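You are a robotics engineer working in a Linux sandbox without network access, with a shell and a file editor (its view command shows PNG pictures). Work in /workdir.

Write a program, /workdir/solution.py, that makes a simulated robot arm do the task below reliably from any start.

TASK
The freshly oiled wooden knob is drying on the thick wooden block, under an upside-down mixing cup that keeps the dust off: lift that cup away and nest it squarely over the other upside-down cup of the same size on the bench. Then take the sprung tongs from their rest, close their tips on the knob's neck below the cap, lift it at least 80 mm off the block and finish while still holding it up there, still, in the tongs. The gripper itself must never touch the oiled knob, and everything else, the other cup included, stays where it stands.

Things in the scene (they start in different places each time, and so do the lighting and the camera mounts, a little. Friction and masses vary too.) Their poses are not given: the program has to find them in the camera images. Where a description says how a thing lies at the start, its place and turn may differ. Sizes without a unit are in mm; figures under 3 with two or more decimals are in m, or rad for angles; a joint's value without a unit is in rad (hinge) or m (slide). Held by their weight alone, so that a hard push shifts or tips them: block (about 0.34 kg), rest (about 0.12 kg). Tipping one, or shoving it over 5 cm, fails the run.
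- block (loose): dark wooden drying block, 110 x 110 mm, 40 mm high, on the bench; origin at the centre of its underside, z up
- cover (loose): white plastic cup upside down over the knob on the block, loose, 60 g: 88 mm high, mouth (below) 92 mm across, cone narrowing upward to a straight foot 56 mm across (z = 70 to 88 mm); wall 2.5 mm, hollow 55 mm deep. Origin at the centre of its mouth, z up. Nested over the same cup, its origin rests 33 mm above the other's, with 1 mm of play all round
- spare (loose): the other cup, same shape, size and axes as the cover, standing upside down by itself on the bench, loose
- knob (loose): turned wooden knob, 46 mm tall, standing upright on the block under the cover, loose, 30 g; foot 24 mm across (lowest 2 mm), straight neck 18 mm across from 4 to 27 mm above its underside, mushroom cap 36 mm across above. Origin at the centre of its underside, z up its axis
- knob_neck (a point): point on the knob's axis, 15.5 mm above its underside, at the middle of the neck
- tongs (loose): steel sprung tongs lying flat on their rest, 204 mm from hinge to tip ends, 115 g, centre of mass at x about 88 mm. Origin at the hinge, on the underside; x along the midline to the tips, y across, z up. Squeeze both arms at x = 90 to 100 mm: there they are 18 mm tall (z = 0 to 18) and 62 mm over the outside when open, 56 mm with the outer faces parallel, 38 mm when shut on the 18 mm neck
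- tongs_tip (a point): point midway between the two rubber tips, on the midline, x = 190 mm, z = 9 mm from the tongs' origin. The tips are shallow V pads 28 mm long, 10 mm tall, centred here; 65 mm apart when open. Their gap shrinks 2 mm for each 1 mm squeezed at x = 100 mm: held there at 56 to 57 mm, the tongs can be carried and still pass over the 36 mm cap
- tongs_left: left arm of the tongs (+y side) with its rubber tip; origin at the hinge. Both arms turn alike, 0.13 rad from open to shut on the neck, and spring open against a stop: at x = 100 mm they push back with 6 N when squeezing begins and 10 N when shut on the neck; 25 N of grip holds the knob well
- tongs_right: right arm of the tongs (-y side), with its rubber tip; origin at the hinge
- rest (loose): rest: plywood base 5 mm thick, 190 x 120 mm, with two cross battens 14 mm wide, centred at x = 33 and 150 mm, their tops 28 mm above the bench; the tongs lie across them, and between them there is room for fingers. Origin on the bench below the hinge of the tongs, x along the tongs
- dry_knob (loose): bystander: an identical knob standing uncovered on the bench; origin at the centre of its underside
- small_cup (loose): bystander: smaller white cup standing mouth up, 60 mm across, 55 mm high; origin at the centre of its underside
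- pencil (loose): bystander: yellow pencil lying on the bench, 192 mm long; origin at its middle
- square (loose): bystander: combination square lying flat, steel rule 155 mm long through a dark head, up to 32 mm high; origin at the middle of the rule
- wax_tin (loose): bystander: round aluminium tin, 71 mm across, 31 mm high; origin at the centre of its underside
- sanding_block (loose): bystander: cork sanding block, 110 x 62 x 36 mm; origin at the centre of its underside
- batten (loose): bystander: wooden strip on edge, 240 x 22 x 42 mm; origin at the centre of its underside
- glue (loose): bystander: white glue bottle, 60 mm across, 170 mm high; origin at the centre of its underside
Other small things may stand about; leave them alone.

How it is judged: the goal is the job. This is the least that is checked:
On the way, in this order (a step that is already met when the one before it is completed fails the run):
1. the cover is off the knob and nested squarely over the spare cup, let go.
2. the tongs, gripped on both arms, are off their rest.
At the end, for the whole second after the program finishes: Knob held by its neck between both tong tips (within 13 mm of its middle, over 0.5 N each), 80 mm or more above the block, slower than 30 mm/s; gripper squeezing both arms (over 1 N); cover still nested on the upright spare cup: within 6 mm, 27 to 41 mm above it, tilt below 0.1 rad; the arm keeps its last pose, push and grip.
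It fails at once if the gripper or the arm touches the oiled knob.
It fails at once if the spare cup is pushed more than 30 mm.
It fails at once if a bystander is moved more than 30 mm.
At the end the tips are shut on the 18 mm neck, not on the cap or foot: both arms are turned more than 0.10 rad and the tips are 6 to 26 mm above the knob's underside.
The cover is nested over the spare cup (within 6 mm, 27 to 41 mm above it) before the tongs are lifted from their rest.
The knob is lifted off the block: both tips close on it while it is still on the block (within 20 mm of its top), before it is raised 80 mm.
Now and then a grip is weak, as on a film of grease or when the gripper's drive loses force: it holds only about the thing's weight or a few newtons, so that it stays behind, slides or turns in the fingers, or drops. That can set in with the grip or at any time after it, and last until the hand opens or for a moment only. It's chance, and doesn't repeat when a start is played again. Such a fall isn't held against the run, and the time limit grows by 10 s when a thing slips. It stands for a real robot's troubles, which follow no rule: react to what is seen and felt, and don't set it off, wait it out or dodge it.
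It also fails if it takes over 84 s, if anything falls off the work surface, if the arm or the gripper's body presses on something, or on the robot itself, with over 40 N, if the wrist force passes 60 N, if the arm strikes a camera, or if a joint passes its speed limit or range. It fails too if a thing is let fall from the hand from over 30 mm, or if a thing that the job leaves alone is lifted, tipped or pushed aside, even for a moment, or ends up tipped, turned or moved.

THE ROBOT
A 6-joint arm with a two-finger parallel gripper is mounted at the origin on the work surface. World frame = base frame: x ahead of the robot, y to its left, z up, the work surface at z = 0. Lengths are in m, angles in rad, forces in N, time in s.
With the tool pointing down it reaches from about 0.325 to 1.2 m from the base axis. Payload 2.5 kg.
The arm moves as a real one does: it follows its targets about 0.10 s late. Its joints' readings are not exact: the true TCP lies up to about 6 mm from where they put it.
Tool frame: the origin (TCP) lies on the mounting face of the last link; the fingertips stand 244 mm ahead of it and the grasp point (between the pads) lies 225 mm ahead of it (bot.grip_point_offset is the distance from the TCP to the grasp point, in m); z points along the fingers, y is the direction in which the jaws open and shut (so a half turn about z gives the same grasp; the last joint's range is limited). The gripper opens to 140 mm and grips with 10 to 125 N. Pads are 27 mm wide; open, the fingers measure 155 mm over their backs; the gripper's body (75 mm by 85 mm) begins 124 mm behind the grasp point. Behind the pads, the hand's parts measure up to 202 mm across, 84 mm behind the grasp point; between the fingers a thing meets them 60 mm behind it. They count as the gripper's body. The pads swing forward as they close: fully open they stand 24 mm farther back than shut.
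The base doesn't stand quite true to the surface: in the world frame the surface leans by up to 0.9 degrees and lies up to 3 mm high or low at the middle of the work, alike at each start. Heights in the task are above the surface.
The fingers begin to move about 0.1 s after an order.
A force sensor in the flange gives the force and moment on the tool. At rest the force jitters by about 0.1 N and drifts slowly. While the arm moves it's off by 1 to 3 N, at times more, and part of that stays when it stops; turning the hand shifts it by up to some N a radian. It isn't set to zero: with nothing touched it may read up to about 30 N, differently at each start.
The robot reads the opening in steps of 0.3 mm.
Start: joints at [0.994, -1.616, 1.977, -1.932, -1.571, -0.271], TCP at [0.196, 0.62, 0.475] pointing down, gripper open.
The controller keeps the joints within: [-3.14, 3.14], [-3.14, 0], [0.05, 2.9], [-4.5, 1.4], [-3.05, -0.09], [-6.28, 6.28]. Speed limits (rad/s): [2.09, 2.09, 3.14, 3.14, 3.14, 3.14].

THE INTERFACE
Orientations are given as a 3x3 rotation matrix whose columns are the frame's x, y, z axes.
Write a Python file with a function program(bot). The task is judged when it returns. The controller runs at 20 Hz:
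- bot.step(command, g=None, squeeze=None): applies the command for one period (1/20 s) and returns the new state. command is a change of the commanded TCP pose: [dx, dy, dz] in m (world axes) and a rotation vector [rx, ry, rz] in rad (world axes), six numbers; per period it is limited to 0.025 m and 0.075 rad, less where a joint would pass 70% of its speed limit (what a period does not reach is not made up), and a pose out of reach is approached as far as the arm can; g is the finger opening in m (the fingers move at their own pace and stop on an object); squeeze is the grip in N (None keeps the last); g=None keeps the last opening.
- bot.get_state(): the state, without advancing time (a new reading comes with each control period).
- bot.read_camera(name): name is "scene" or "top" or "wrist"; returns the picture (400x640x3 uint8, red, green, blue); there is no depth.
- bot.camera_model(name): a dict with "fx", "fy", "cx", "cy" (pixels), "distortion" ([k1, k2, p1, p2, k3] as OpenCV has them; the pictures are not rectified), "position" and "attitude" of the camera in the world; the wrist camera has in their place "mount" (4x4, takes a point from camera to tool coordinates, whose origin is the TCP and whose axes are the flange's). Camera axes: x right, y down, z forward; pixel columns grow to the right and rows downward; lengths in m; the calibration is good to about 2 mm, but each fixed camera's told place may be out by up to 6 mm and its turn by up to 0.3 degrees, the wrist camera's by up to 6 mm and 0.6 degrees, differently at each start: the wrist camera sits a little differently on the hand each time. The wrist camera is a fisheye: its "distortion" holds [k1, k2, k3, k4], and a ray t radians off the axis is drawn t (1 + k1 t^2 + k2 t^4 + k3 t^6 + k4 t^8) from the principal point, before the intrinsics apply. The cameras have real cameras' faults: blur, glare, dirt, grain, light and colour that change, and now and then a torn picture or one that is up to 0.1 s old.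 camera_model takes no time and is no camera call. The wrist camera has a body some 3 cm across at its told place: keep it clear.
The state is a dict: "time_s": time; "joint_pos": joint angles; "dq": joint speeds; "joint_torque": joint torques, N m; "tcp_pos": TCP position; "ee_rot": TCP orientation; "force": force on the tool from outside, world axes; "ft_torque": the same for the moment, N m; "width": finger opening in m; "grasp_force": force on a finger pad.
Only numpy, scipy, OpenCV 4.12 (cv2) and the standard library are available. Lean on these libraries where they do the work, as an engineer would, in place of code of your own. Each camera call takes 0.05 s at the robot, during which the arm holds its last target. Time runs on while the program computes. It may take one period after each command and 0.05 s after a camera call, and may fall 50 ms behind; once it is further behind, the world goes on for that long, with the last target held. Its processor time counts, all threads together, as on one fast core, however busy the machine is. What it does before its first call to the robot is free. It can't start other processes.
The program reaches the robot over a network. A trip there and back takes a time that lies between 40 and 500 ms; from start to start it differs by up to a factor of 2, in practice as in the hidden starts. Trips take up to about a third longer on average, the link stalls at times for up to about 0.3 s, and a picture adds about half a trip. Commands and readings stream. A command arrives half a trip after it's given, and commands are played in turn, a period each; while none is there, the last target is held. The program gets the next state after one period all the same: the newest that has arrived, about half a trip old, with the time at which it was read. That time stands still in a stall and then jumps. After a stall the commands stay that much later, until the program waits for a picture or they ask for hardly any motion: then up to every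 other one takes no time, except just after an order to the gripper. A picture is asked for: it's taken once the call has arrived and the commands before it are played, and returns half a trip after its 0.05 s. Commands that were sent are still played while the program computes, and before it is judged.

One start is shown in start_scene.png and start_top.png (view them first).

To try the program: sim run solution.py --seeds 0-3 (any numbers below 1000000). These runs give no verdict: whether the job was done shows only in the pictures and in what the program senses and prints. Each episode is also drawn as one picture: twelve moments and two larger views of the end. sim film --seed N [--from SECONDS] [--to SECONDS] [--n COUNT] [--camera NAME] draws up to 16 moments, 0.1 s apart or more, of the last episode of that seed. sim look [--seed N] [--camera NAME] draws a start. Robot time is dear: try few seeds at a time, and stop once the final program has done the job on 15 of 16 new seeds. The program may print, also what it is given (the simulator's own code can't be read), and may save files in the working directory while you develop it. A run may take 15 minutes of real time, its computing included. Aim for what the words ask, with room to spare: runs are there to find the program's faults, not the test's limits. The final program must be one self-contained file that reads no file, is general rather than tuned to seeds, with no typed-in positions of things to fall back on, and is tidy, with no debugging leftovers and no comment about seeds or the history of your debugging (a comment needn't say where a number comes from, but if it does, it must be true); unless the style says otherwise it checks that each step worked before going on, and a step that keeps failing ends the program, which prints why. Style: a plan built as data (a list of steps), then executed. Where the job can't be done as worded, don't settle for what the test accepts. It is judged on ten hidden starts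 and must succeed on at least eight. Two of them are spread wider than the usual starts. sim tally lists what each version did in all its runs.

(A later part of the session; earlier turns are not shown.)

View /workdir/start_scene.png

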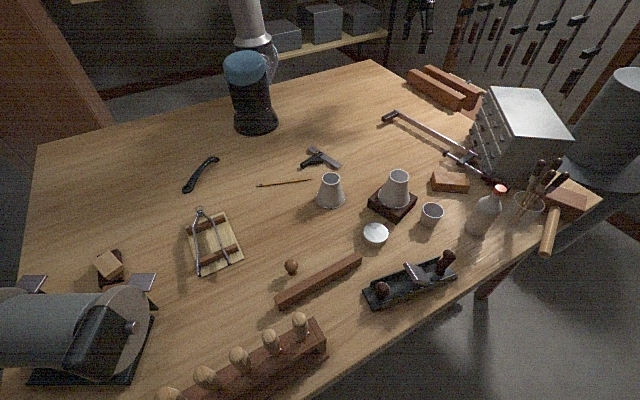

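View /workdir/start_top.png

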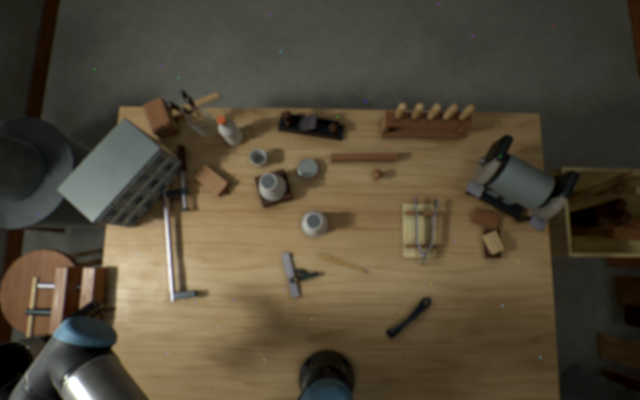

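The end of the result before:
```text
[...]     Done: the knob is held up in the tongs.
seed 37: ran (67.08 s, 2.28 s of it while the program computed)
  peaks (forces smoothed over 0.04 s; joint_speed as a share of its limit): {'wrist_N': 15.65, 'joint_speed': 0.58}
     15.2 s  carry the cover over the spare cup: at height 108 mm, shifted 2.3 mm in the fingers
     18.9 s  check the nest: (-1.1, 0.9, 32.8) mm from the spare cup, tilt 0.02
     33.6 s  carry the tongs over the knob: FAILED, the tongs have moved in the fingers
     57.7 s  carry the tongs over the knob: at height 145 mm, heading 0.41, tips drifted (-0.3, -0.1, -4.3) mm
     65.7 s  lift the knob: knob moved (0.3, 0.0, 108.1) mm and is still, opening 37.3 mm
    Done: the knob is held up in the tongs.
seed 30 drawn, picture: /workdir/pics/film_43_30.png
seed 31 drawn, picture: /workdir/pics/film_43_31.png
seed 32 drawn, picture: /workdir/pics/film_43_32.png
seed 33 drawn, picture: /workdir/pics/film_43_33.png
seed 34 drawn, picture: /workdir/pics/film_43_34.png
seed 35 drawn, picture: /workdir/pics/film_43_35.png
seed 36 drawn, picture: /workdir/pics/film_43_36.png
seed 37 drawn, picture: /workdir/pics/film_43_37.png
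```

```bash
cd /workdir; grep -E "^seed .*ran|find the cover|find the knob: at|lift the tongs|lower the|try the" d/last.txt; cat > t20.py <<'E'
exec(open('lib.py').read()); exec(open('p_act.py').read())
import re
o=[]
for s,t in ((30,29.4),(33,40.8),(36,38.5),(37,33.6),(37,57.7)):
    D,V=load(s); v=min(V,key=lambda v:abs(v.st['time_s']-t)); tip=transform(v.tool,np.array([.095,0,.231]))
    k=np.r_[tip[:2],tip[2]-(.074 if s!=36 else .0155)]
    p,su=fit_knob([v],k,80); print(s,p-k,su)
    o.append(draw(v,[placed(pose(p),CAP_EDGE)],(245,0,405,400),2.4))
cv2.imwrite('m.png',np.hstack(o))
E
python3 t20.py
```

View /workdir/m.png

```text
seed 30: ran (32.7 s, 1.32 s of it while the program computed)
      8.2 s  find the cover: at (692.5, 8.7, 45.4) mm, tilt 0.02
     25.8 s  lift the tongs: tips drifted (-0.1, -0.1, -1.1) mm
seed 31: ran (40.9 s, 1.2 s of it while the program computed)
      9.4 s  find the cover: at (593.7, 297.9, 42.5) mm, tilt 0.02
     25.8 s  lift the tongs: tips drifted (-0.1, -0.1, -0.5) mm
     31.9 s  find the knob: at (593.7, 299.9, 45.2) mm
     34.1 s  lower the tips beside the neck: knob (-0.4, 0.3, -0.0) mm from the tips
     37.0 s  try the knob's weight: knob moved (0.2, -0.0, 8.9) mm
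seed 32: ran (39.66 s, 1.13 s of it while the program computed)
      9.1 s  find the cover: at (475.1, 244.6, 41.7) mm, tilt 0.01
     25.6 s  lift the tongs: tips drifted (-0.1, -0.1, -0.5) mm
     30.6 s  find the knob: at (472.4, 244.4, 44.4) mm
     32.9 s  lower the tips beside the neck: knob (-0.6, -0.4, -0.0) mm from the tips
     35.7 s  try the knob's weight: knob moved (0.1, 0.1, 9.2) mm
seed 33: ran (44.48 s, 1.73 s of it while the program computed)
      9.8 s  find the cover: at (521.5, 255.4, 42.4) mm, tilt 0.01
     18.2 s  find the cover: at (521.6, 255.3, 42.3) mm, tilt 0.01
     35.3 s  lift the tongs: tips drifted (-0.4, -0.2, -0.9) mm
seed 34: ran (37.33 s, 1.14 s of it while the program computed)
      8.3 s  find the cover: at (565.9, 188.9, 43.0) mm, tilt 0.02
     24.5 s  lift the tongs: tips drifted (-0.1, 0.0, -0.4) mm
     28.6 s  find the knob: at (569.4, 191.8, 45.0) mm
     30.8 s  lower the tips beside the neck: knob (-0.1, -0.0, -0.0) mm from the tips
     33.5 s  try the knob's weight: knob moved (0.1, 0.1, 8.6) mm
seed 35: ran (39.84 s, 1.12 s of it while the program computed)
      8.9 s  find the cover: at (572.7, 178.6, 42.5) mm, tilt 0.01
     25.1 s  lift the tongs: tips drifted (-0.1, -0.1, -1.2) mm
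     30.7 s  find the knob: at (575.6, 184.8, 45.6) mm
     33.0 s  lower the tips beside the neck: knob (-0.4, 0.3, -0.0) mm from the tips
     35.9 s  try the knob's weight: knob moved (0.3, -0.1, 8.4) mm
seed 36: ran (42.07 s, 1.12 s of it while the program computed)
      9.1 s  find the cover: at (584.8, -64.9, 45.0) mm, tilt 0.02
     27.9 s  lift the tongs: tips drifted (-0.1, 0.0, -1.0) mm
     31.6 s  find the knob: at (580.3, -61.7, 45.3) mm
     33.9 s  lower the tips beside the neck: knob (-1.0, 0.3, -0.0) mm from the tips
     36.8 s  try the knob's weight: knob moved (0.2, 0.0, 8.4) mm
seed 37: ran (67.08 s, 2.28 s of it while the program computed)
      9.7 s  find the cover: at (526.8, 382.0, 40.9) mm, tilt 0.02
     27.0 s  lift the tongs: tips drifted (-0.3, 0.0, -1.4) mm
     51.7 s  lift the tongs: tips drifted (-0.5, 0.0, -1.5) mm
     58.3 s  find the knob: at (525.5, 383.0, 43.6) mm
     60.4 s  lower the tips beside the neck: knob (-0.5, 0.1, -0.0) mm from the tips
     63.2 s  try the knob's weight: knob moved (0.2, 0.0, 8.5) mm
30 [ 0.    0.   -0.02] 0.6875
33 [ 0.    0.   -0.02] 0.7708333333333334
36 [ 0.    0.   -0.01] 0.375
37 [-0.  0.  0.] 0.8541666666666666
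37 [-0.  0.  0.] 0.8541666666666666
```

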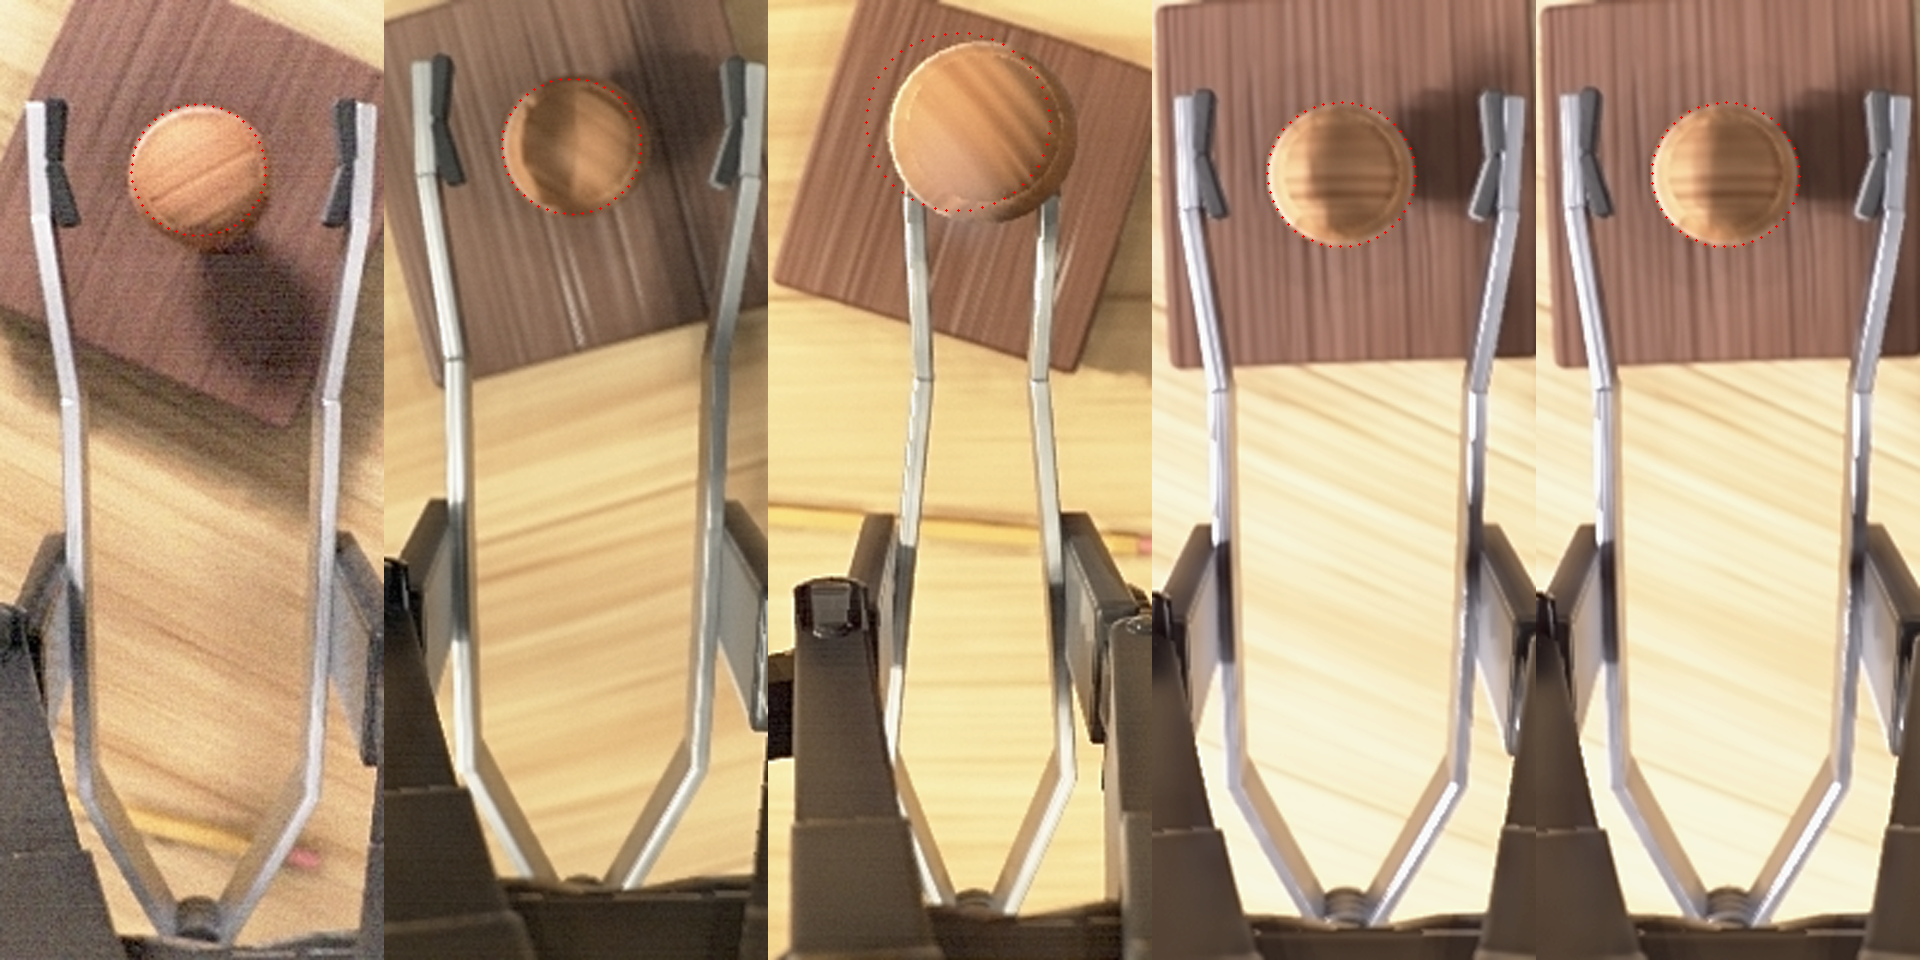

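```bash
cd /workdir; cat > t21.py <<'E'
exec(open('lib.py').read()); exec(open('p_act.py').read())
S=(6,7,8,9,10,11,12,13,14,15,20,21,22,23,24,30,31,32,33,34,35,36,37)
K=[];R={}
for s in S:
    D,V=load(s); R[s]=V
    W=[v for v in V if v.tool is not None and v.st['time_s']>22 and v.st['width']<.057]
    cl=[v for v in W if v.st['width']<.04]
    hv=[v for v in W if v.st['width']>.05 and .34<v.tool[2,3]<.36][-1]
    K.append((s,hv,cl[-1] if cl else hv))
pickle.dump((K,R),open('d/K.pkl','wb')) if 0 else 0
o=[]
for s,a,b in K:
  if s in (6,8,9,23,30,33,36,37):
    for v in (a,b):
        f=v.smooth; v.y=np.log(f[...,1]/f[...,2]); v.z=np.log(f[...,1]*f[...,0]/f[...,2])*1.; v.g=np.log(f[...,1]**3/f[...,2]**2)
        o.append(np.hstack([draw(v,[],(270,5,385,120),2)]+[cv2.normalize(cv2.resize(getattr(v,c)[5:120,270:385],None,fx=2,fy=2),None,0,255,cv2.NORM_MINMAX).astype('u1')[...,None].repeat(3,2) for c in ('light','y','g')]))
cv2.imwrite('m.png',mont(o,2))
H=pose([-.095,0,.2384],DOWN)@pose(TONGS_GRIP,turn((0,.02,0)))@pose(-TONGS_GRIP)
for s,V in R.items():
    out=[]; ref=None
    for v in V:
        if v.tool is None or v.st['time_s']<21: continue
        if v.st['width']>.06: ref=None
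        if .0555<v.st['width']<.057:
            c=(.062-v.st['width'])/.19
            if ref is None: ref=np.linalg.inv(v.tool)@fit_tongs([v],v.tool@H,[5*MM,2*MM,1*MM,.005,.05,.01],c)[0]; continue
            r=[]
            for sx in (5e-3,0):
                P,su=fit_tongs([v],v.tool@ref,[sx,2*MM,0,.005,.05,.01],c); Q=np.linalg.inv(v.tool)@P
                r+=[transform(Q-ref,TONGS_TIP)[2]*1e3,su]
            out.append(r)
    out=np.array(out); print(s,out[:,0].round(1),out[:,2].round(1),out[:,3].min().round(2))
E
python3 t21.py
```

View /workdir/m.png

```text
6 [ 0.1  0.1 -1.3 -1.2 -0.3] [ 0.4  0.6 -0.6 -0.8 -1.3] 0.8
7 [ 0.2 -0.1  0.1  0.1  0. ] [ 0.2 -0.  -0.6 -0.7 -0.9] 0.76
8 [-0.2 -0.8  0.2  0.5  0.3] [-0.1 -0.3  0.1 -0.  -0.4] 0.74
9 [-0.2 -2.4 -1.5 -1.2 -0.6] [-0.1 -1.3 -1.6 -1.7 -1.5] 0.79
10 [0.3 1.2 1.3 0.6] [-0.3  0.7  0.7 -0.1] 0.75
11 [-0.9  0.   0.2 -0.3] [-0.7 -0.1 -0.1 -0.5] 0.72
12 [ 0.3  0.2  0.  -0.3] [-0.6 -0.8 -0.7 -1. ] 0.77
13 [-1.1  0.3  0.4  0.5] [-0.7 -0.4 -0.3 -0.8] 0.71
14 [-0.3  0.3  0.3 -0.1] [-0.3 -0.4 -0.4 -0.8] 0.81
15 [-0.3  0.1  0.1  0.6] [ 0.  -0.2 -0.2 -0.7] 0.69
20 [-0.3  2.4 -1.4 -1.4 -1.4 -0.9] [ 0.1 -0.9 -0.9 -1.2 -1.1 -1.3] 0.1
21 [ -3.2  -0.8  -1.   -0.6   0.7 -16.6 -15.9  -1.5  -0.9   0.1   0.8] [ -4.6  -0.7  -1.5  -1.2  -0.7 -15.8 -15.1  -1.   -1.1  -1.1  -0.7] 0.31
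22 [-0.4 -0.6 -0.7 -0.2] [-0.5 -1.3 -1.4 -1.3] 0.83
23 [ -1.3   1.1   1.1 -14.2 -13.4 -12.9  -0.4  -0.5  -0.4   0. ] [ -0.6   0.6   0.5 -17.9 -17.8 -15.7   0.4  -0.4  -0.3  -0.6] 0.35
24 [1.3 0.7 0.6 1.4 1.5 1.4 0.9 0.7 0.6 1.5] [-0.3 -1.  -0.7 -0.5 -0.3 -0.1 -0.4 -1.2 -0.7 -1.9] 0.59
30 [-0.9 -0.4 -1.  -0.9 -0.8 -0.7] [-0.7 -0.9 -1.1 -0.9 -1.2 -1. ] 0.79
31 [-0.2 -1.9 -1.6 -1.2] [-0.  -1.1 -1.7 -2.6] 0.63
32 [-0.4  0.7  0.7  1.3] [-0.3  0.5  0.6  0.1] 0.75
33 [-1.3 -1.9 -2.4 -2.2 -2.2 -2.4] [-0.4 -1.6 -1.5 -1.7 -1.5 -1.7] 0.82
34 [-0.3  0.  -1.3 -0.5] [-0.1 -0.6 -1.2 -1.3] 0.73
35 [-0.7 -0.4 -0.4  0. ] [-0.9 -0.9 -0.8 -1.1] 0.65
36 [-0.9  1.6  1.7  1.1] [-0.7 -0.  -0.1 -1.7] 0.74
37 [-1.4 -4.4 -4.7 -4.6 -4.5 -4.6 -1.5 -4.  -4.  -3.1] [-0.3 -4.7 -4.6 -4.6 -4.6 -4.6  0.2 -4.1 -3.9 -4.2] 0.69
```

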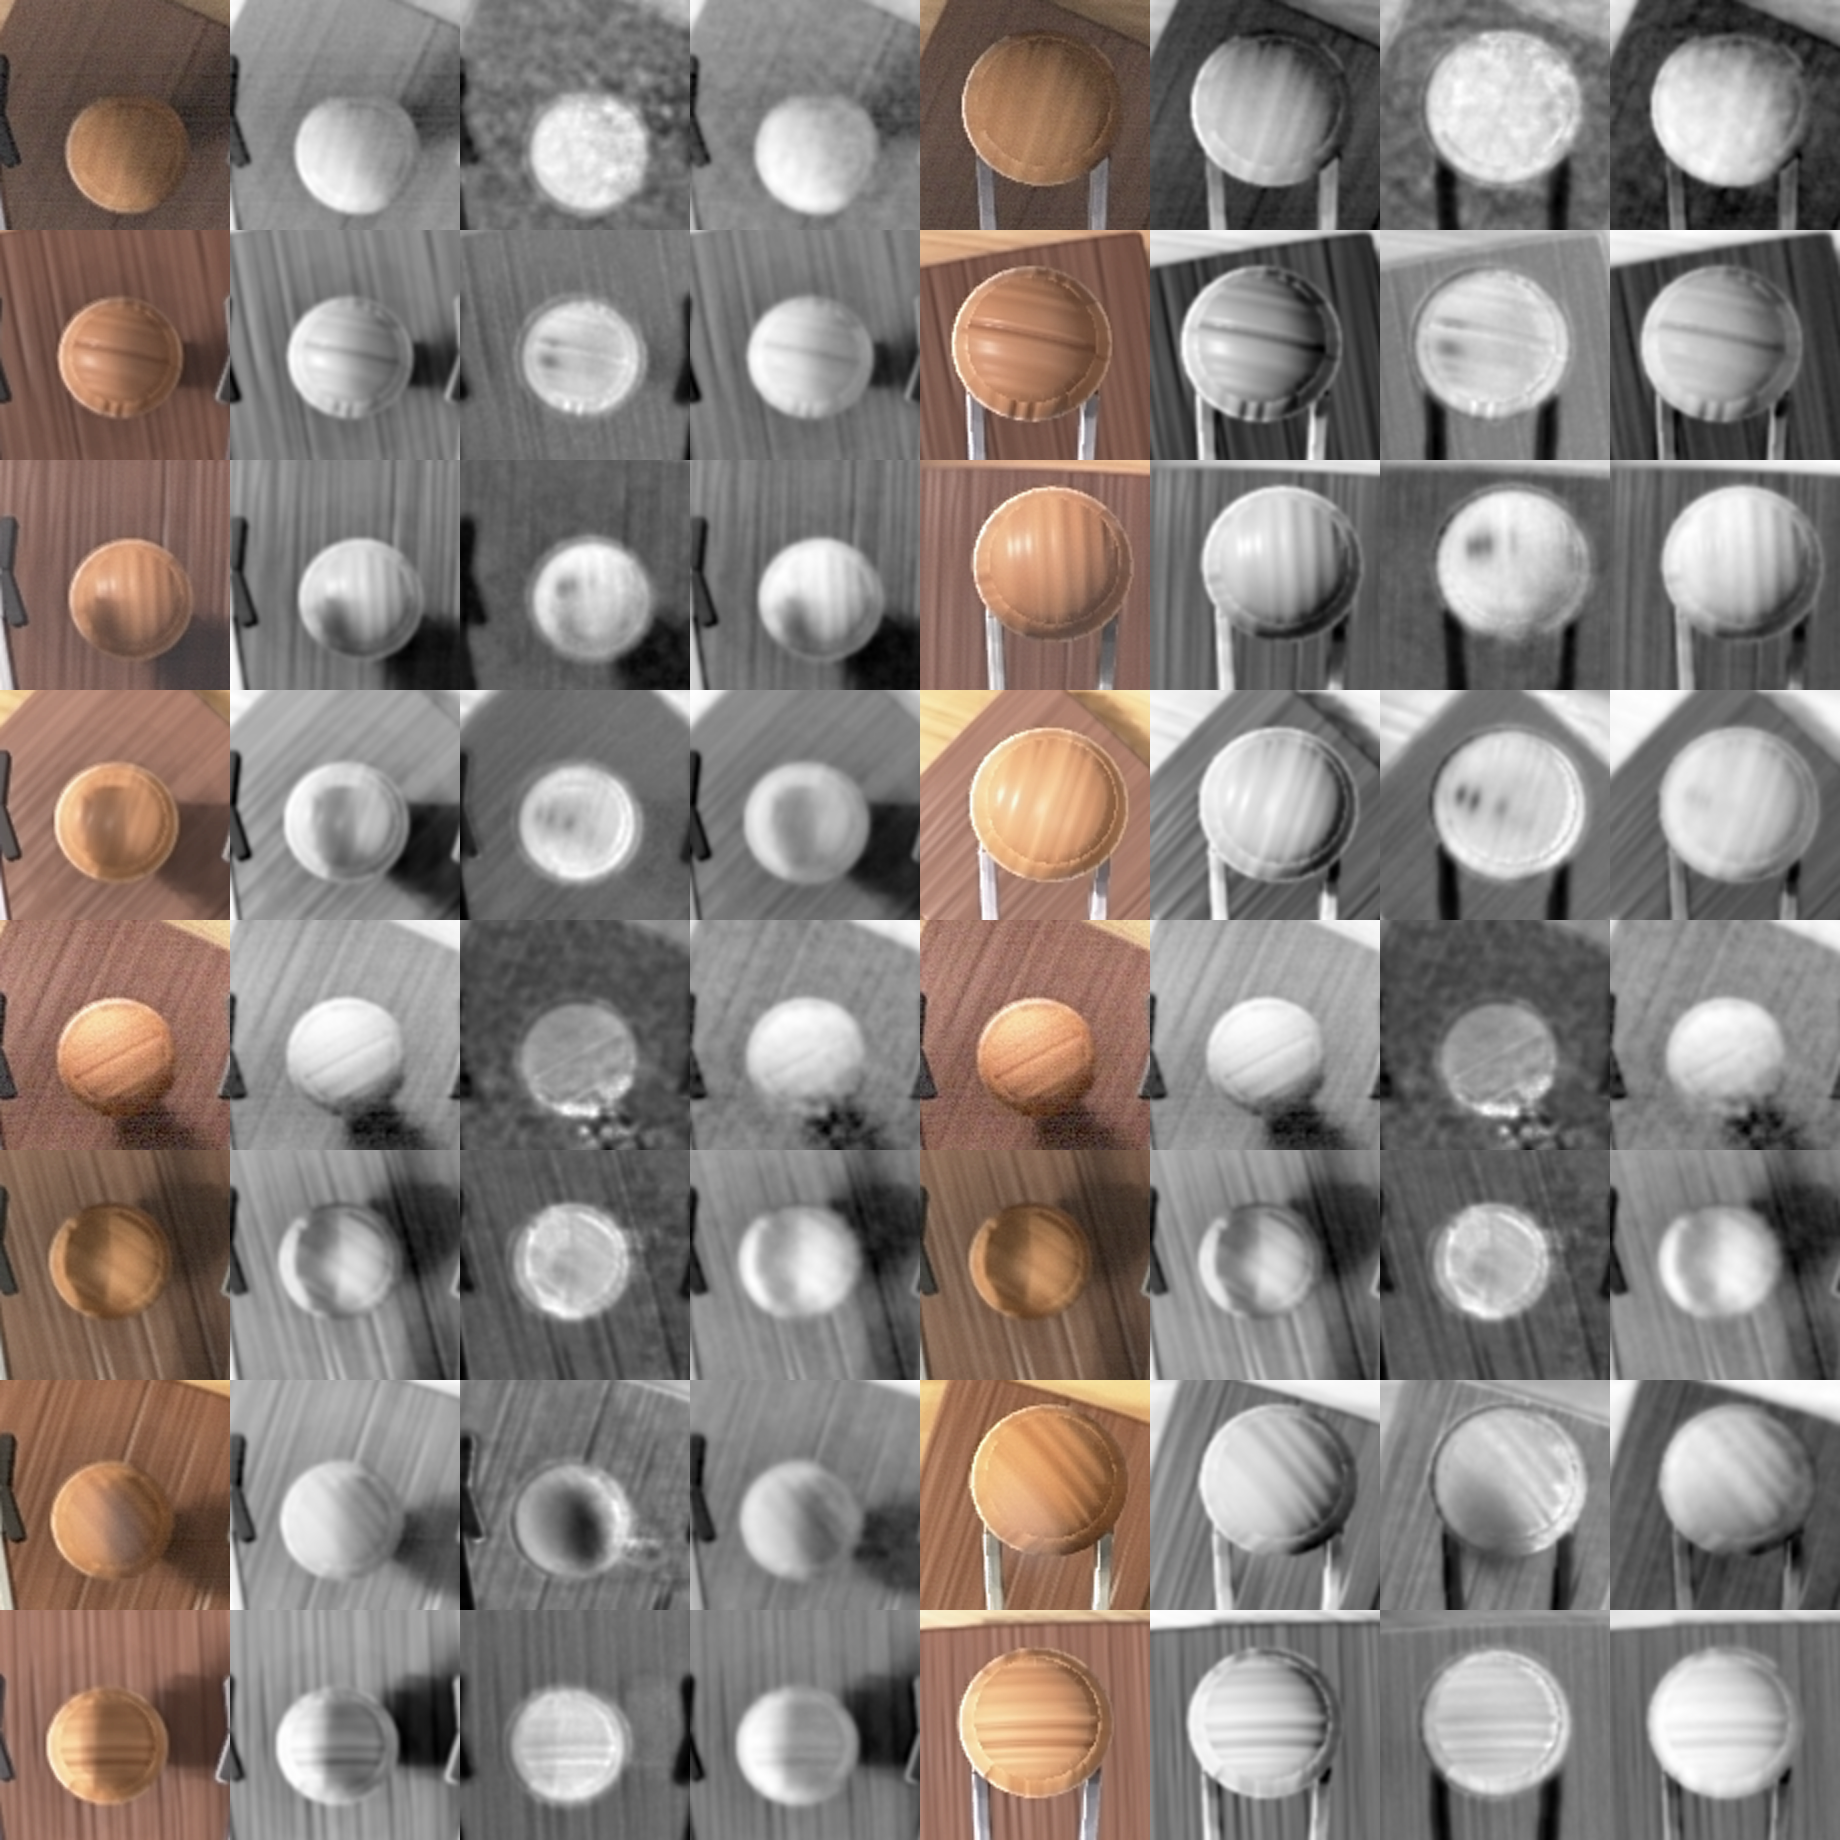

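```bash
cd /workdir; cat > t22.py <<'E'
exec(open('lib.py').read()); exec(open('p_act.py').read())
D,V=load(37); W=[v for v in V if v.tool is not None and v.st['time_s']>21 and .0555<v.st['width']<.057]
print([v.st['time_s'] for v in W],[round(v.st['grasp_force'],1) for v in W])
c=.029;H=pose([-.095,0,.2384],DOWN)@pose(TONGS_GRIP,turn((0,.02,0)))@pose(-TONGS_GRIP)
ref=np.linalg.inv(W[0].tool)@fit_tongs([W[0]],W[0].tool@H,[5*MM,2*MM,1*MM,.005,.05,.01],c)[0]
cv2.imwrite('m.png',np.vstack([np.hstack([draw(v,[placed(v.tool@ref,tongs_outline(c)[0])],(265,290,385,400),5,ch) for v in W[:3]]) for ch in (None,'pale')]))
E
python3 t22.py
```

View /workdir/m.png

```text
[25.8167, 27.0, 32.9333, 33.5833, 34.225, 34.8083, 35.5417, 50.525, 51.725, 57.6833, 58.275, 60.275] [7.8, 6.7, 6.7, 6.7, 6.7, 6.7, 6.7, 7.9, 6.8, 6.8, 6.8, 6.8]
```

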